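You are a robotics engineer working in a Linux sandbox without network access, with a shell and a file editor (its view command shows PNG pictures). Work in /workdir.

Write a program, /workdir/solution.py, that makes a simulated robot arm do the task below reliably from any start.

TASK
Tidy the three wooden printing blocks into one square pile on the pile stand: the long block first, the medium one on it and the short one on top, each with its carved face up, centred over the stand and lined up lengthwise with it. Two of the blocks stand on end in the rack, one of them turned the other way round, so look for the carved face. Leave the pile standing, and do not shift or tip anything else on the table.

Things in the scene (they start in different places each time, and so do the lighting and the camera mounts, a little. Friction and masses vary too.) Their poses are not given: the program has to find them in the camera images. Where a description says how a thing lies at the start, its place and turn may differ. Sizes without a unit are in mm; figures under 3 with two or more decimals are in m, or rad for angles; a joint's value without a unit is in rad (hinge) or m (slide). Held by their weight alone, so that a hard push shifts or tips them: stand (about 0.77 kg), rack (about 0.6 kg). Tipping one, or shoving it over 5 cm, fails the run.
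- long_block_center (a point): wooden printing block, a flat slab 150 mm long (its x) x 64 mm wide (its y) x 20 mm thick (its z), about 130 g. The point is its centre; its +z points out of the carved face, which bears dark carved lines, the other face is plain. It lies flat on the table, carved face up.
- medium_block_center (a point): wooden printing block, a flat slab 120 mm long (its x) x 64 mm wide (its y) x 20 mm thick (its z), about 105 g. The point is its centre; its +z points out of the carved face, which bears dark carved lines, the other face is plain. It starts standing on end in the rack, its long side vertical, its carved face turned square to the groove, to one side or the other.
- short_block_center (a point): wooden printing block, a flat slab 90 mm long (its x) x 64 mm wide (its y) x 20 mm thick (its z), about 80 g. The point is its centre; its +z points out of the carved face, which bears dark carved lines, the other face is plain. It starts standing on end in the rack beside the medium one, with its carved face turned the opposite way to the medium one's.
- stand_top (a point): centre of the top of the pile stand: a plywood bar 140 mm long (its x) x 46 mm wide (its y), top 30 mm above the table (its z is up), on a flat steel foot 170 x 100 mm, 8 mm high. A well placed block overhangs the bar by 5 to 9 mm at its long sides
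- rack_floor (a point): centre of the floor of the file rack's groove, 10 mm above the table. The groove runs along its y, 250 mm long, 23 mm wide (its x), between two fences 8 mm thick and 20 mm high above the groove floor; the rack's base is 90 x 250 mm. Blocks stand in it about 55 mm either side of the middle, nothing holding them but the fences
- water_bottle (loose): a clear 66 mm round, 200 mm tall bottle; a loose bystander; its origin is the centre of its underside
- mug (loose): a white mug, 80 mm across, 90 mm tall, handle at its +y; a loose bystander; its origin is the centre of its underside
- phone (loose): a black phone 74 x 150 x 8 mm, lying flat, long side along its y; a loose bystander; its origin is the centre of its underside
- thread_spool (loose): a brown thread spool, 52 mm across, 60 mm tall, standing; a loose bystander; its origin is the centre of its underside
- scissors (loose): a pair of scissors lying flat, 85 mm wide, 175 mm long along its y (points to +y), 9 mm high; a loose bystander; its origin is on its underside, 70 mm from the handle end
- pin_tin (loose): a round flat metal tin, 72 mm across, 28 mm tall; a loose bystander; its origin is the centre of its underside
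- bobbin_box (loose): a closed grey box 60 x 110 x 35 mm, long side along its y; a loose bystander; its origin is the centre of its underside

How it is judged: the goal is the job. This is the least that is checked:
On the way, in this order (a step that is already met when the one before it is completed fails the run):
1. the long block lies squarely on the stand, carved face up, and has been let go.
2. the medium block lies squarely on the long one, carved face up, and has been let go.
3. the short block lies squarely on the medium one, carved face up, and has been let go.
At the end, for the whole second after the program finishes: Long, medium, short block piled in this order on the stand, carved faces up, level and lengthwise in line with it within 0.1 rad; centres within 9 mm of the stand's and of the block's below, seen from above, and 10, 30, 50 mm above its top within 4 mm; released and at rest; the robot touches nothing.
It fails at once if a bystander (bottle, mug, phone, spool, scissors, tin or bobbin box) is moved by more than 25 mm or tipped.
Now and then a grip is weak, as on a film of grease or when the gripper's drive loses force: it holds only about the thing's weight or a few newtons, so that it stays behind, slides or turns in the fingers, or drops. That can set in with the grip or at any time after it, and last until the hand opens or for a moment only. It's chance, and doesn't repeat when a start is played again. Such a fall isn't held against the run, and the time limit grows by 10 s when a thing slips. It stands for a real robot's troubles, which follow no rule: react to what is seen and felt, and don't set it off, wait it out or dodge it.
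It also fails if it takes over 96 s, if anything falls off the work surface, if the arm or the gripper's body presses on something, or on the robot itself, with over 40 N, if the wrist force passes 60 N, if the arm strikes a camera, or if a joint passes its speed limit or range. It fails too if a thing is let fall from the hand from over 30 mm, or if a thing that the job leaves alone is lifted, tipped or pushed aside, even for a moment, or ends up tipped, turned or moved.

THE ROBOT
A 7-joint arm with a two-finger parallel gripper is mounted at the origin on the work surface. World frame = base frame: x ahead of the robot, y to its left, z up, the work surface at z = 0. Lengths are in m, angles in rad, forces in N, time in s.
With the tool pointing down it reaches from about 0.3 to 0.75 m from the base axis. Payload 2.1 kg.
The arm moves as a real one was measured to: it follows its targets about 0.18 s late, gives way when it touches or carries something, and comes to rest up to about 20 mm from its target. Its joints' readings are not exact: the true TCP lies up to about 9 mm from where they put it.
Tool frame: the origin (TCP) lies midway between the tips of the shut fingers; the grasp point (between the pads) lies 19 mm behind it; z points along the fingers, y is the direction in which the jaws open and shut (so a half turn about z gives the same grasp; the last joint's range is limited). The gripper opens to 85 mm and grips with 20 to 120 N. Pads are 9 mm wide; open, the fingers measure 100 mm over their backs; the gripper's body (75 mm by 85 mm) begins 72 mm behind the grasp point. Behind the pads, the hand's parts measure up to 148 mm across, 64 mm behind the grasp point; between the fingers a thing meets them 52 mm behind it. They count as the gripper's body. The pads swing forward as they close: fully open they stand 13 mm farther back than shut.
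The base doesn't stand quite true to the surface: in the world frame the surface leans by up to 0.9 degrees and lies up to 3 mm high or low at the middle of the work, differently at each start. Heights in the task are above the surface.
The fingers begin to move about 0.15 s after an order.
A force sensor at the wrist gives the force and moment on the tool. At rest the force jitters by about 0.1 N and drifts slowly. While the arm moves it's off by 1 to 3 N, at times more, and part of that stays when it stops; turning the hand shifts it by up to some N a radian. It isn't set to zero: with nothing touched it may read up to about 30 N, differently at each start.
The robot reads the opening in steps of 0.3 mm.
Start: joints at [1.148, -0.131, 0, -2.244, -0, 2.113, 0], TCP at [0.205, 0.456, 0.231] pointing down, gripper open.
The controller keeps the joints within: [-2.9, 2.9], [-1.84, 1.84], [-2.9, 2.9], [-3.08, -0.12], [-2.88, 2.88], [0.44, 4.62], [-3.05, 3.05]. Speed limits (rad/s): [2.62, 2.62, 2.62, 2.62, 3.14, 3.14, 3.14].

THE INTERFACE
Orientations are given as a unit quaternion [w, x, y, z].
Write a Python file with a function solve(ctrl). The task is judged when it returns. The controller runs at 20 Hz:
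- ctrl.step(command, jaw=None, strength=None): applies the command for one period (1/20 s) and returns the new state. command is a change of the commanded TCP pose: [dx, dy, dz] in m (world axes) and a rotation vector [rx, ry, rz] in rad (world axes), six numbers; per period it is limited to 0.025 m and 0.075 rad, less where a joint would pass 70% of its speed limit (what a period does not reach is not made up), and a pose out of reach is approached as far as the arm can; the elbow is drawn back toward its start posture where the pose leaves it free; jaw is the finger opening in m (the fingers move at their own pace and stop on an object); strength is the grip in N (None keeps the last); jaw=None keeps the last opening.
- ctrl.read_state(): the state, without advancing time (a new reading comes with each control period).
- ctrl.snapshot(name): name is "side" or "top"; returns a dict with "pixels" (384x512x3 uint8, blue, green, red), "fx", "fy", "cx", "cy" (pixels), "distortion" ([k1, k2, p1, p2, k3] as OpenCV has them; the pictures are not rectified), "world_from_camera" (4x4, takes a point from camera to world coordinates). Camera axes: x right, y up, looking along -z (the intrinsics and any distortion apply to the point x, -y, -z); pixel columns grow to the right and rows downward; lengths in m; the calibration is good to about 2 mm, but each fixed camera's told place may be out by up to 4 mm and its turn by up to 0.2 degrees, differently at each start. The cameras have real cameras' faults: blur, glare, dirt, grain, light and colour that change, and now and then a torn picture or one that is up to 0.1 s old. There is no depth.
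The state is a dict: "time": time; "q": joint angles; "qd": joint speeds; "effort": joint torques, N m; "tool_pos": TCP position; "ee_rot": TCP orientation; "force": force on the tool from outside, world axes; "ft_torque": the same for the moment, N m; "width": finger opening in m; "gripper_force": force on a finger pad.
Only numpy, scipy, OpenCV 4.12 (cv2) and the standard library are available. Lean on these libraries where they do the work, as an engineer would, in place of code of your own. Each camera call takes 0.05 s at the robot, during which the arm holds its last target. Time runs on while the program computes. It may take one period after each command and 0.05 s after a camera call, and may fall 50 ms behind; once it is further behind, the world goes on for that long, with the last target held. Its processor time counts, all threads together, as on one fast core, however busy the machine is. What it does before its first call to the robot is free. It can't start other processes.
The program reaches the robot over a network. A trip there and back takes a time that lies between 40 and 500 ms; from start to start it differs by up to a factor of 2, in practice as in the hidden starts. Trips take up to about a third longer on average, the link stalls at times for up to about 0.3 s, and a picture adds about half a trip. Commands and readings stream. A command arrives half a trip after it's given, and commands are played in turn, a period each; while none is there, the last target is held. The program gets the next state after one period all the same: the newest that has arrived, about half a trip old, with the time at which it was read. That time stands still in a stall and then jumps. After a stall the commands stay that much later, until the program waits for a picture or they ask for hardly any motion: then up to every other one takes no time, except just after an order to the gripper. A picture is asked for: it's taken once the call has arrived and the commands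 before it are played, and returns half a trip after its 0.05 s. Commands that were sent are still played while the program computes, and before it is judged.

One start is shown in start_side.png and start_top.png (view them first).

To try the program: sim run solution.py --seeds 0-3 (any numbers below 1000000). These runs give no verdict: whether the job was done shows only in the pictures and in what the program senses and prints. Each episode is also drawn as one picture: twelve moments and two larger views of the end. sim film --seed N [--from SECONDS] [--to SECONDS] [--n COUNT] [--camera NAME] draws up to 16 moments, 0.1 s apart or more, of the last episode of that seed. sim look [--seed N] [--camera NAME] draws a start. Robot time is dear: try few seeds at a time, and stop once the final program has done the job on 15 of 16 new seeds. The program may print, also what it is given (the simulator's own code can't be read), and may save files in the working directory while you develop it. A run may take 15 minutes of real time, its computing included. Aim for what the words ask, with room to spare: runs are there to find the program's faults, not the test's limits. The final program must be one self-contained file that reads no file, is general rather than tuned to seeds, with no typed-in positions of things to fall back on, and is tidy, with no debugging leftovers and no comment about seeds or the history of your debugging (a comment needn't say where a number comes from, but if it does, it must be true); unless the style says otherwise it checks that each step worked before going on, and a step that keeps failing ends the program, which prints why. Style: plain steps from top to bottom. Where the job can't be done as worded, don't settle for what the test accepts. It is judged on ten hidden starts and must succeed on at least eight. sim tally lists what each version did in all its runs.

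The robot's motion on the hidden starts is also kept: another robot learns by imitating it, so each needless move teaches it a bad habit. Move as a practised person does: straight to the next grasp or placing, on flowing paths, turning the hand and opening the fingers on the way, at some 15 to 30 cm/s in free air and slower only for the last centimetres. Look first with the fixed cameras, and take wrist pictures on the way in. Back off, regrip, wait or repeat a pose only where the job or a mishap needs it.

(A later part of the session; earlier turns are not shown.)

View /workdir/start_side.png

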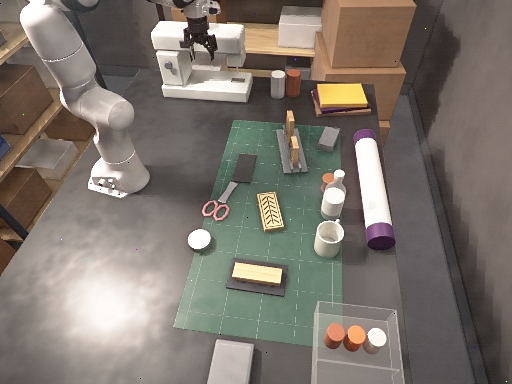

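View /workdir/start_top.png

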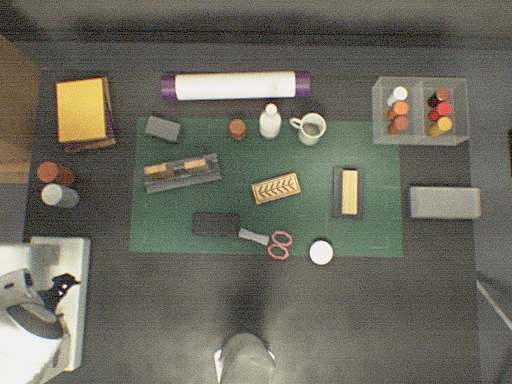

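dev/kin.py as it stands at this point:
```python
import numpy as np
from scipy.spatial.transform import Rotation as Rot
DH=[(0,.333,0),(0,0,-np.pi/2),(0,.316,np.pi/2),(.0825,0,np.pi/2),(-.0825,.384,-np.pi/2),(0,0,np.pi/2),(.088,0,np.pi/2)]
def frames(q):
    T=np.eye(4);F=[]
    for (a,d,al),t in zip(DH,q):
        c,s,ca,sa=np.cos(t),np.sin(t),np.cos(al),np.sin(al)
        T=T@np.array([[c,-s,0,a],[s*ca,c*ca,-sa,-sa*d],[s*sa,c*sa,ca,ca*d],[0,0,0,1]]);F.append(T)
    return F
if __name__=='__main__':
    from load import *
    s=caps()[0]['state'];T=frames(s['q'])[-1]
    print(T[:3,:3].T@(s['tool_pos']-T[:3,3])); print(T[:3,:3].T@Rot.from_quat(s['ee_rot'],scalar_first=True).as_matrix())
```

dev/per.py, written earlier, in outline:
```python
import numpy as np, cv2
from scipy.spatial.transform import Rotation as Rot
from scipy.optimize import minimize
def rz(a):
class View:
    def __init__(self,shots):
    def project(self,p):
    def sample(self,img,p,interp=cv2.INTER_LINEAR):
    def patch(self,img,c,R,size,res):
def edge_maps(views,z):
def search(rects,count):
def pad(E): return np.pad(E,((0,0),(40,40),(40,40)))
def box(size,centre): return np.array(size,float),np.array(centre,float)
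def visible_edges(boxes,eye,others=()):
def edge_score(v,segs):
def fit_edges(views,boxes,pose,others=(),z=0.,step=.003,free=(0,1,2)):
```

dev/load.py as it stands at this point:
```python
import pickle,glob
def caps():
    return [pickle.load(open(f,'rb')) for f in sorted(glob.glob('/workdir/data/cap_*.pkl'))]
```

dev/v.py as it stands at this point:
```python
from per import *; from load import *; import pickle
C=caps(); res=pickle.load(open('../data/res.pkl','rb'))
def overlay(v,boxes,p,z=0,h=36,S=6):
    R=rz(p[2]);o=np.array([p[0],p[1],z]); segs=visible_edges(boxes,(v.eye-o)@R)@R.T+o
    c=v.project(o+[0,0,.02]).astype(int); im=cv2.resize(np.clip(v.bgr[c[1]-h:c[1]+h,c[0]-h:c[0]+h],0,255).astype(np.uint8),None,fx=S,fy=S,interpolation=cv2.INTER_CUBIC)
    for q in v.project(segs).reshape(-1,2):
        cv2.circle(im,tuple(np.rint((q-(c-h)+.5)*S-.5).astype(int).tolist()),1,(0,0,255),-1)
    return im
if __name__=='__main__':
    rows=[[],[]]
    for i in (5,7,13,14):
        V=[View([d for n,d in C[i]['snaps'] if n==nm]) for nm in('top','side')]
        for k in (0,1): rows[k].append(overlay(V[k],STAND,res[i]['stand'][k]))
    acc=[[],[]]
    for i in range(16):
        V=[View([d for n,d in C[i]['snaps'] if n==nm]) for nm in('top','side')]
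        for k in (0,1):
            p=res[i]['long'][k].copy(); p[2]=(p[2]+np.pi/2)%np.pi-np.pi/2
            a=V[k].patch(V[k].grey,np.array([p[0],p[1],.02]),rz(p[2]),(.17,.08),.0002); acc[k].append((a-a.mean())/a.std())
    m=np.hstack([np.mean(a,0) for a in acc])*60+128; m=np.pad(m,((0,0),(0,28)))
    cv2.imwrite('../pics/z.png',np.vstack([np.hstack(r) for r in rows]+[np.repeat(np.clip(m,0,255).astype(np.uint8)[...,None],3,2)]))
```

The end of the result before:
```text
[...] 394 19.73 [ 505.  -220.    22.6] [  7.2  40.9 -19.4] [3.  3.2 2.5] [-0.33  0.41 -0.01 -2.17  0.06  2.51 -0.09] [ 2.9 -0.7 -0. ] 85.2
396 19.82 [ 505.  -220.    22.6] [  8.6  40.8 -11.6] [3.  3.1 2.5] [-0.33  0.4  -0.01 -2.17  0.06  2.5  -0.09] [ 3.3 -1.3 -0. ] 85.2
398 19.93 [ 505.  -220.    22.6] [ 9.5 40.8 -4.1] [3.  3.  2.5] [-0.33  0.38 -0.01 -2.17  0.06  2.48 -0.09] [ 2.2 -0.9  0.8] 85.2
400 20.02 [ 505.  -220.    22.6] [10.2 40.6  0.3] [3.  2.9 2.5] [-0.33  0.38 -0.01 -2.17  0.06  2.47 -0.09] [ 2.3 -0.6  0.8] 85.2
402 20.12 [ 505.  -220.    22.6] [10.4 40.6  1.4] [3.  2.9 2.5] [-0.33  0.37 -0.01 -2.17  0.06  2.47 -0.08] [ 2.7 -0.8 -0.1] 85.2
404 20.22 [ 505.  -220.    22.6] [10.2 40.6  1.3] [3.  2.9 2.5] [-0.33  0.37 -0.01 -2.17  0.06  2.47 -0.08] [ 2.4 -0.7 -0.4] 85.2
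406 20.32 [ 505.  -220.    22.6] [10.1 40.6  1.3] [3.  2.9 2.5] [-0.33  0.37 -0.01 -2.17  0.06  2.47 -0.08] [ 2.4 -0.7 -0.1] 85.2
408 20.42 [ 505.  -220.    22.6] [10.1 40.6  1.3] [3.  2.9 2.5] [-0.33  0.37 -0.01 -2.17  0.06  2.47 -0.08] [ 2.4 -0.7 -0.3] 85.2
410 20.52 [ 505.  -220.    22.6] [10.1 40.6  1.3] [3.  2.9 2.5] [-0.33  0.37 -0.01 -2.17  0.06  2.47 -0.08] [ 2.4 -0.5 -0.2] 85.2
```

```bash
cd /workdir/dev; cat > a2.py <<'E'
import pickle,numpy as np
from kin import *
from scipy.optimize import least_squares
np.set_printoptions(precision=3,suppress=True,linewidth=200)
L=pickle.load(open('/workdir/data/exp1.pkl','rb'))
Q0=np.array([1.148,-0.131,0,-2.244,0,2.113,0]); VM=np.array([2.62]*4+[3.14]*3)
def fkj(q):
    F=frames(q); R=F[-1][:3,:3]; p=F[-1][:3,3]+R[:,2]*.298426
    z=np.array([f[:3,2] for f in F]); o=np.array([f[:3,3] for f in F])
    return p,R,np.vstack([np.cross(z,p-o).T,z.T])
P=np.array([[.205,.456,.231]]+[l[0] for l in L]); RR=Rot.from_quat([Rot.from_euler('ZYX',[1.148,0,np.pi]).as_quat()]+[l[1] for l in L])
D=np.hstack([np.diff(P,axis=0),(RR[1:]*RR[:-1].inv()).as_rotvec()])
T=np.array([l[2]['time'] for l in L]); Q=np.array([l[2]['q'] for l in L])
def sim(k,lam=1e-4,its=3):
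    q=Q0.copy(); out=[]
    for d in D:
        p,R,J=fkj(q); pt=p+d[:3]; Rt=Rot.from_rotvec(d[3:]).as_matrix()@R; qn=q.copy()
        for it in range(its):
            p,R,J=fkj(qn); e=np.r_[pt-p,Rot.from_matrix(Rt@R.T).as_rotvec()]
            Ji=J.T@np.linalg.inv(J@J.T+lam*np.eye(6)); dq=Ji@e
            if it==0: dq+=(np.eye(7)-Ji@J)[:,2]*k*(-qn[2])
            qn=qn+dq
        dq=qn-q; q=q+dq/max(1,np.max(abs(dq)/(VM*.035))); out.append(q)
    return np.array(out)
if __name__=='__main__':
  for k in(.03,.04,.05):
    C=sim(k); print(k)
    for i in (60,68,100,112,124,140,160,190,230,260,300,410): print(i,C[i-4]-Q[i])
E
python3 a2.py
```

```text
0.03
60 [ 0.015  0.015 -0.034  0.039  0.014 -0.033  0.008]
68 [ 0.02   0.013 -0.041  0.036  0.018 -0.032  0.006]
100 [ 0.055 -0.084 -0.073 -0.099 -0.02   0.058 -0.022]
112 [ 0.126 -0.044 -0.13  -0.02   0.018  0.027 -0.052]
124 [ 0.136  0.037 -0.156  0.033  0.034 -0.031 -0.045]
140 [ 0.129  0.023 -0.132  0.015  0.025 -0.018 -0.019]
160 [ 0.123  0.    -0.12   0.01   0.019  0.008 -0.02 ]
190 [ 0.108  0.005 -0.106  0.007  0.024  0.005 -0.025]
230 [ 0.135  0.042 -0.135  0.063 -0.098 -0.097  0.151]
260 [ 0.074  0.012 -0.075  0.033  0.021 -0.046  0.003]
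300 [ 0.073  0.021 -0.072  0.033  0.024 -0.021  0.001]
410 [ 0.036 -0.01  -0.036  0.011  0.001 -0.038  0.017]
0.04
60 [-0.006  0.012  0.001  0.038 -0.006 -0.031  0.018]
68 [-0.002  0.01  -0.003  0.036 -0.004 -0.03   0.017]
100 [ 0.007 -0.083 -0.026 -0.099 -0.014  0.058 -0.026]
112 [ 0.041 -0.033 -0.039 -0.014  0.05   0.014 -0.071]
124 [-0.16   0.052  0.134  0.032  0.039 -0.047 -0.043]
140 [-0.153  0.003  0.151  0.018  0.017  0.005 -0.03 ]
160 [-0.136 -0.008  0.139  0.012  0.015  0.021 -0.027]
190 [-0.098  0.002  0.099  0.009  0.02   0.016 -0.031]
230 [ 0.002  0.033 -0.01   0.055 -0.138 -0.078  0.171]
260 [-0.033 -0.     0.029  0.022 -0.031 -0.029  0.033]
300 [-0.009  0.013  0.006  0.023 -0.017 -0.006  0.023]
410 [ 0.001 -0.015 -0.004  0.002 -0.014 -0.025  0.021]
0.05
60 [-0.023  0.01   0.031  0.038 -0.023 -0.03   0.027]
68 [-0.02   0.008  0.026  0.036 -0.021 -0.029  0.025]
100 [-0.026 -0.083  0.008 -0.099 -0.01   0.058 -0.029]
112 [-0.017 -0.027  0.022 -0.011  0.071  0.007 -0.084]
124 [-0.294  0.056  0.264  0.033  0.043 -0.054 -0.047]
140 [-0.294 -0.001  0.291  0.02   0.016  0.01  -0.036]
160 [-0.267 -0.009  0.268  0.013  0.015  0.024 -0.033]
190 [-0.196  0.003  0.195  0.011  0.02   0.018 -0.037]
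230 [-0.049  0.029  0.038  0.05  -0.148 -0.068  0.173]
260 [-0.079 -0.006  0.072  0.017 -0.052 -0.019  0.044]
300 [-0.043  0.009  0.037  0.017 -0.034  0.003  0.031]
410 [-0.012 -0.018  0.006 -0.004 -0.018 -0.016  0.02 ]
```

```bash
cd /workdir/dev; cat > per2.py <<'E'
from per import *; from load import *; import pickle,time
from v import overlay
C=caps(); res=pickle.load(open('../data/res.pkl','rb'))
def standing(n,s): return box((WIDTH,THICK,LENGTH[n]),(s,0,.01+LENGTH[n]/2))
rows=[];F=[];out=[]
for i,c in enumerate(C):
    V=[View([d for n,d in c['snaps'] if n==nm]) for nm in('top','side')]
    racks=res[i]['rack']; t=time.time()
    hyp=[]
    for sg in(-1,1):
        bx=[standing('medium',sg*.055),standing('short',-sg*.055)]; tot=0; ss=[]
        for k in(0,1):
            S=np.arange(-.012,.0121,.001); sc=np.zeros(len(S))
            for v,p in zip(V,racks):
                R=rz(p[2]);o=np.array([p[0],p[1],0]); seg=visible_edges([bx[k]],(v.eye-o)@R,RACK+[bx[1-k]])
                sc+=[edge_score(v,(seg+[s,0,0])@R.T+o) for s in S]
            tot+=sc.max()/4; ss.append(bx[k][1][0]+S[sc.argmax()])
        hyp.append((tot,ss))
    hyp.sort(reverse=True); ss=hyp[0][1]; bx=[standing('medium',ss[0]),standing('short',ss[1])]
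    s='%2d %.2f %.2f s %s'%(i,hyp[0][0],hyp[1][0],np.round(np.array(ss)*1e3))
    ims=[];faces=[];oo=[]
    for v,p in zip(V,racks):
        p2,_=fit_edges([v],bx,p,RACK,step=.002,free=(0,1)); s+=' d %s'%np.round(((p2-p)@rz(p[2]))[:2]*1e3,1)
        oo.append(p2)
        ims.append(overlay(v,bx+RACK,p2,h=40,S=4)[:250] if v is V[1] else overlay(v,bx+RACK,p2,h=40,S=4)[30:280])
        R=rz(p2[2]);o=np.array([p2[0],p2[1],0]); side=np.sign(((v.eye-o)@R)[1])
        for (size,cc) in bx:
            a=v.patch(v.bgr,o+R@[cc[0],side*.01,.07],np.c_[R[:,0],[0,0,-1],R[:,1]],(.08,.14),.001); faces.append(np.clip(a,0,255).astype(np.uint8))
    out.append((oo,ss))
    print(s,'%.2f'%(time.time()-t)); rows.append(np.hstack(ims)); F.append(np.pad(np.hstack(faces),((0,6),(0,20),(0,0))))
pickle.dump(out,open('../data/res2.pkl','wb'))
cv2.imwrite('../pics/z.png',np.vstack([np.hstack(rows[i:i+3]) for i in range(0,15,3)]))
cv2.imwrite('../pics/z2.png',cv2.resize(np.vstack([np.hstack(F[i:i+4]) for i in range(0,16,4)]),None,fx=1.4,fy=1.4))
E
python3 per2.py
```

View /workdir/pics/z.png

View /workdir/pics/z2.png

```text
 0 0.50 0.30 s [-52.  63.] d [ 0.8 -1.4] d [-5.1 -1.4] 0.04
 1 0.47 0.25 s [-52.  57.] d [-1. -0.] d [0.9 1.3] 0.03
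 2 0.53 0.38 s [ 55. -52.] d [-0.3  0.6] d [-0.1  0.2] 0.03
 3 0.47 0.28 s [-57.  59.] d [-0.4  1.2] d [-1.6  2.5] 0.03
 4 0.46 0.28 s [-52.  56.] d [-0.6  0.6] d [1.4 1.9] 0.03
 5 0.41 0.26 s [ 59. -52.] d [ 0.7 -1.2] d [ 2.  -1.1] 0.03
 6 0.51 0.30 s [-58.  58.] d [ 0.4 -1.6] d [ 1.2 -0.4] 0.03
 7 0.42 0.33 s [ 56. -50.] d [ 0.5 -1.3] d [-0.5 -1.6] 0.03
 8 0.51 0.41 s [-60.  53.] d [ 0.6 -0.7] d [ 0.8 -0.7] 0.03
 9 0.47 0.30 s [-56.  59.] d [-0.5  0.7] d [1.9 0.9] 0.03
10 0.45 0.38 s [ 54. -55.] d [ 0.3 -1.5] d [ 8.7 -0.7] 0.03
11 0.47 0.25 s [-57.  60.] d [-0.7 -0. ] d [1.4 0.1] 0.03
12 0.46 0.31 s [ 55. -59.] d [ 0.8 -2.2] d [-0.2  0.5] 0.03
13 0.46 0.25 s [-55.  59.] d [-0.1  1.3] d [0.1 2. ] 0.03
14 0.50 0.28 s [-55.  57.] d [0.2 0.2] d [-3.1  1.9] 0.03
15 0.51 0.32 s [ 53. -61.] d [-0.3  0.9] d [-0.2  0.6] 0.03
```

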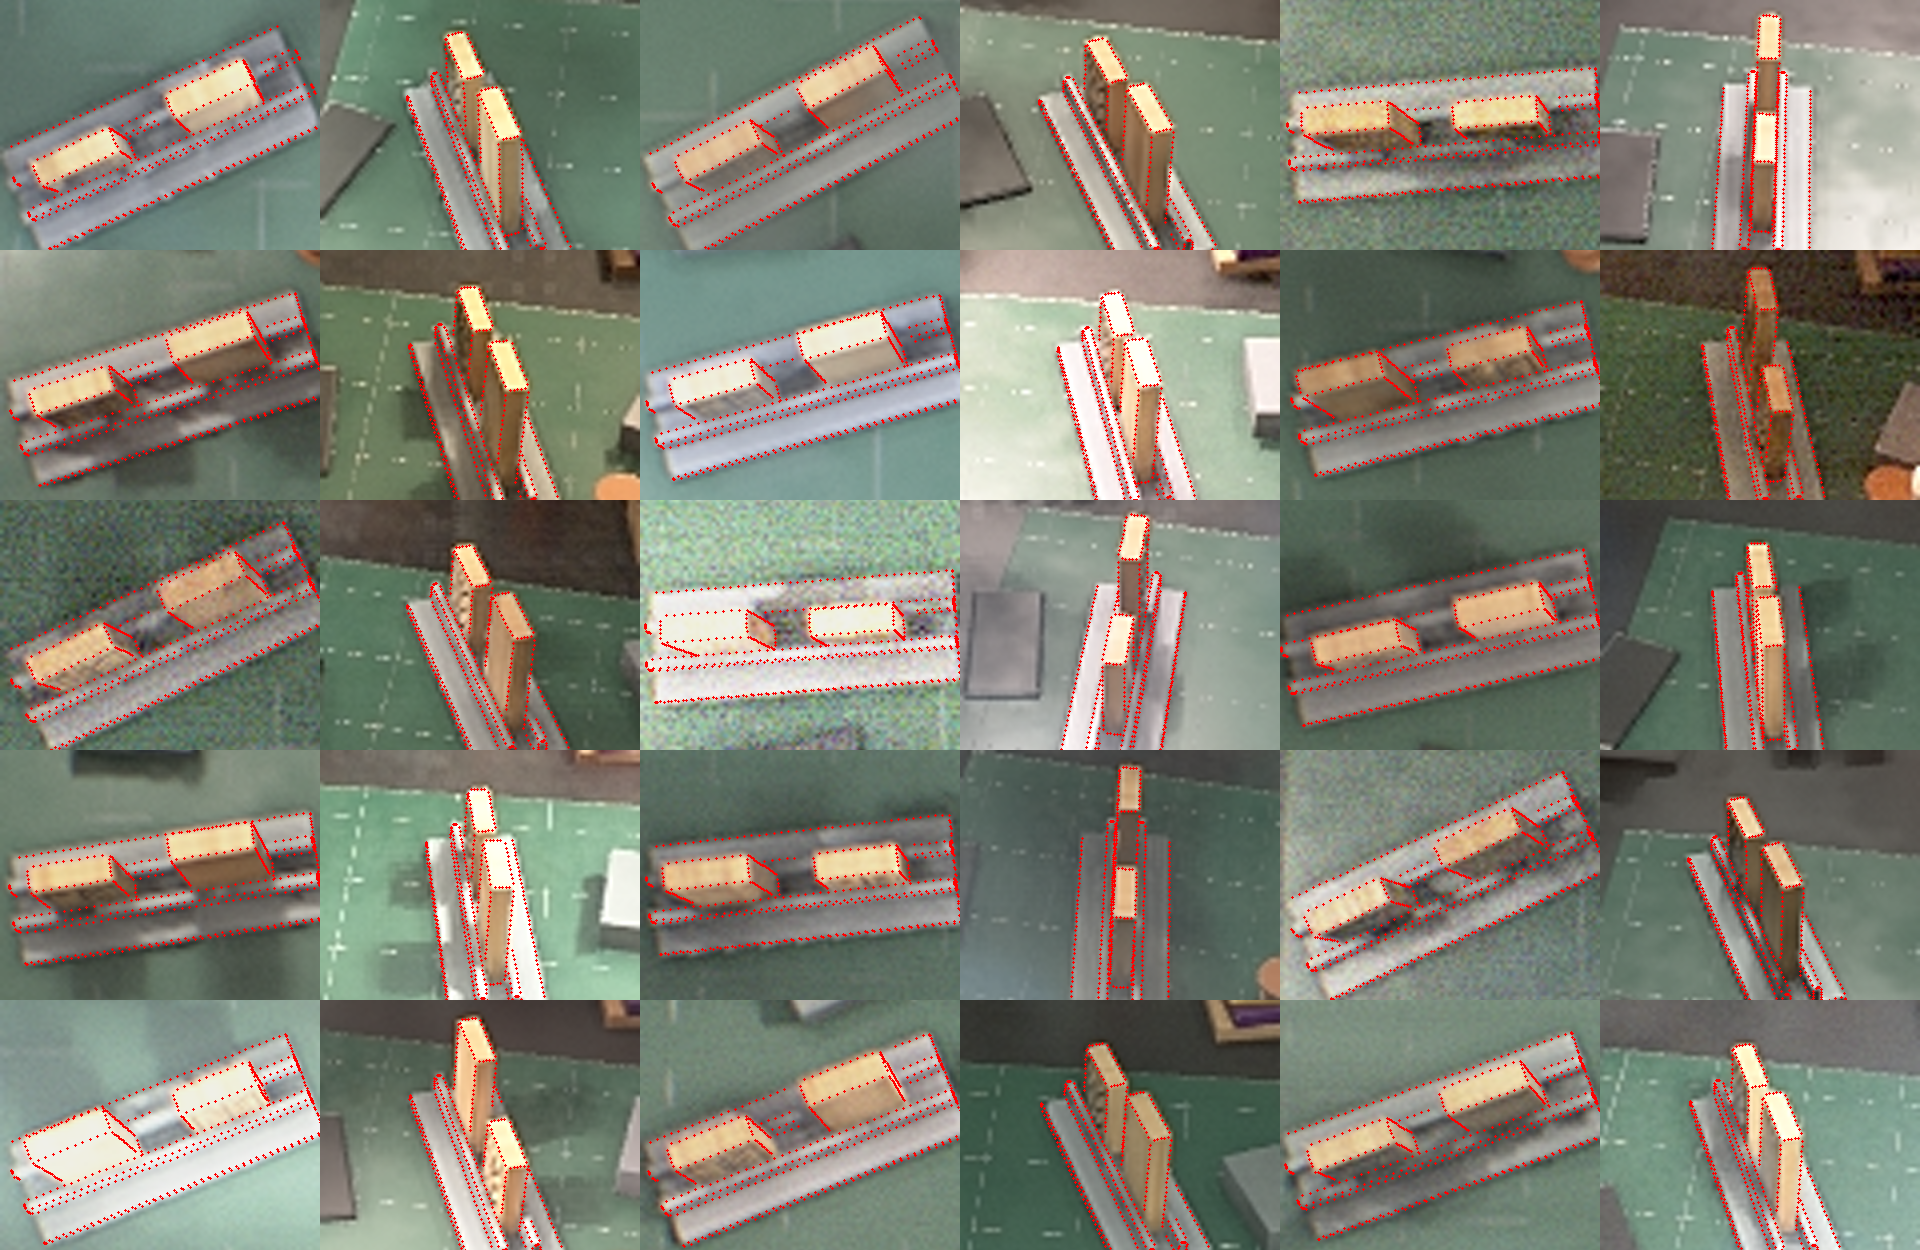

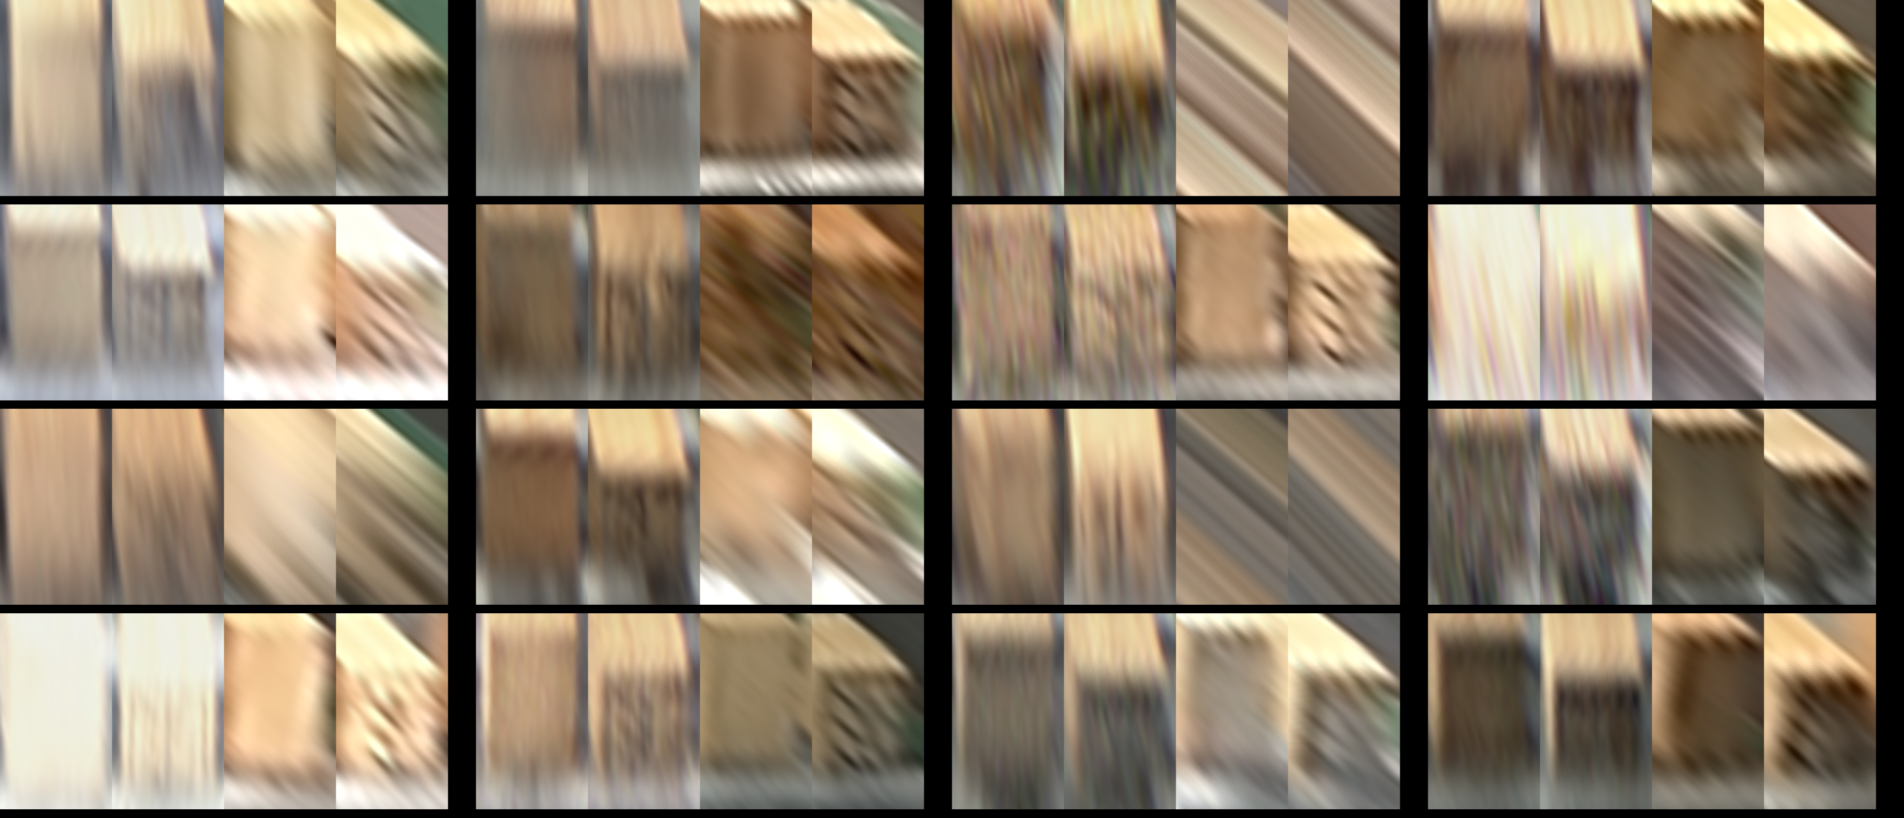

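```bash
cd /workdir/dev; cat > a3.py <<'E'
from a2 import *
KQ=np.array([40,30,50,25,35,25,10.]);DQ=np.array([4,6,5,5,3,2,1.])
def plant(C,q0,x,sub=2):
    F=np.abs(x[:7]); b=x[7:14]; kx,kr,kq,dx,dq,delay=x[14:20]
    q=q0.copy(); out=[]; v=np.zeros(7); t=np.arange(len(C))
    Cd=np.stack([np.interp(np.arange(len(C)*sub)/sub-delay,t,C[:,j]) for j in range(7)],1)
    h=.05/sub
    for i in range(len(C)):
        J=fkj(q)[2]
        K=np.diag(KQ*kq)+J.T@(np.r_[[kx*400]*3,[kr*15]*3][:,None]*J); Dm=np.diag(DQ*dq)+dx*J.T@(np.r_[[37]*3,[2]*3][:,None]*J)+h*K
        for s in range(sub):
            tau=K@(Cd[i*sub+s]-q)+b
            for it in range(4):
                for j in range(7):
                    r=tau[j]-Dm[j]@v+Dm[j,j]*v[j]; v[j]=np.sign(r)*max(abs(r)-F[j],0)/Dm[j,j]
            q=q+h*v
        out.append(q)
    return np.array(out)
def pose(Qs):
    a=[fkj(q) for q in Qs]; return np.array([x[0] for x in a]),Rot.from_matrix([x[1] for x in a])
if __name__=='__main__':
    Pm,Rm=pose(Q); C=sim(.036)
    idx=np.r_[2:104,134:204,246:336]
    def res(x):
        p,R=pose(plant(C[:338],Q[0],x)); e=np.hstack([(p-Pm[:338])*1e3,(R*Rm[:338].inv()).as_rotvec()*200])
        for a,b in((134,204),(246,336)): e[a:b]-=e[a:b].mean(0)
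        res.e=e
        return np.r_[e[idx].ravel(),x[7:14]*30,(x[14:19]-1)*10]
    x0=np.r_[1,1,1,1,.5,.5,.3,np.zeros(7),1,1,1,1,1,2.]
    print(np.sqrt(np.mean(res(x0)**2)))
    r=least_squares(res,x0,diff_step=None,max_nfev=12,jac=lambda x:(lambda f:np.stack([(res(x+np.eye(20)[i]*.02)-f)/.02 for i in range(20)],1))(res(x)))
    print(r.x,np.sqrt(np.mean(r.fun**2))); res(r.x); print(res.e[idx[::8]].round(1))
E
time python3 a3.py
```

```text
3.6200558493410315
[ 0.134  0.201  0.092  0.347  0.215  0.168  0.077  0.032  0.22  -0.016 -0.028 -0.     0.089 -0.017  0.072  0.073  0.318  0.008  0.17   4.357] 0.8726628713692849
[[-0.  -0.  -0.  -0.   0.   0. ]
 [ 2.1  0.4  0.3  0.8 -0.3 -0.7]
 [-0.1 -0.1 -2.2  0.1  0.2  0.4]
 [-0.4 -0.2 -1.1 -0.1 -0.  -0.1]
 [-0.2 -0.2  1.  -0.4 -0.2 -0.3]
 [ 0.3  1.5  2.5 -0.4 -0.2 -0.6]
 [ 0.3  1.7  2.4 -0.2 -0.5  0.4]
 [ 0.5 -1.4 -0.6  0.3  0.3 -0.2]
 [ 0.  -0.6 -0.9  0.8  0.6 -0.4]
 [-0.3 -0.6 -1.2  0.7  0.8 -0.4]
 [-2.2  1.   1.7  0.5 -0.3  0.6]
 [-1.5 -1.  -2.3 -0.6  0.1  0.5]
 [ 2.   0.7  0.3 -1.1  0.1 -0. ]
 [ 1.7  0.8 -0.3  0.   0.5  0.1]
 [-0.5 -0.8 -0.6 -0.3  0.6 -0.5]
 [-0.5 -0.4 -0.7 -0.1  0.6 -0.4]
 [-0.5  0.1 -0.8 -0.   0.7 -0.3]
 [-0.4 -0.3  0.1  0.  -0.2  0. ]
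 [ 0.2  0.4  0.5  0.3 -0.4  0.2]
 [ 0.  -0.2  0.2 -0.2 -0.7  0.2]
 [ 0.1  0.1  0.8  0.  -0.6  0.3]
 [ 0.1 -0.   0.9  0.1 -0.6  0.3]
 [-0.9 -1.   1.2  0.  -0.1 -0.2]
 [-0.7  0.6  1.   0.1 -0.   0. ]
 [-0.4  0.4  1.3 -0.  -0.2  0. ]
 [-0.2 -0.3 -0.6 -0.1  0.1  0. ]
 [ 0.1 -0.1 -0.4 -0.1  0.   0.1]
 [-0.3  0.  -1.2  0.   0.3  0. ]
 [ 0.2 -0.1 -0.6 -0.   0.   0. ]
 [ 0.3 -0.1 -0.4  0.  -0.1  0. ]
 [ 0.3 -0.  -0.2  0.1 -0.   0. ]
 [ 0.3  0.  -0.1  0.1 -0.1  0. ]
 [ 0.3  0.1 -0.1  0.1 -0.1  0. ]]

real	0m20.438s
user	0m23.245s
sys	0m0.072s
```

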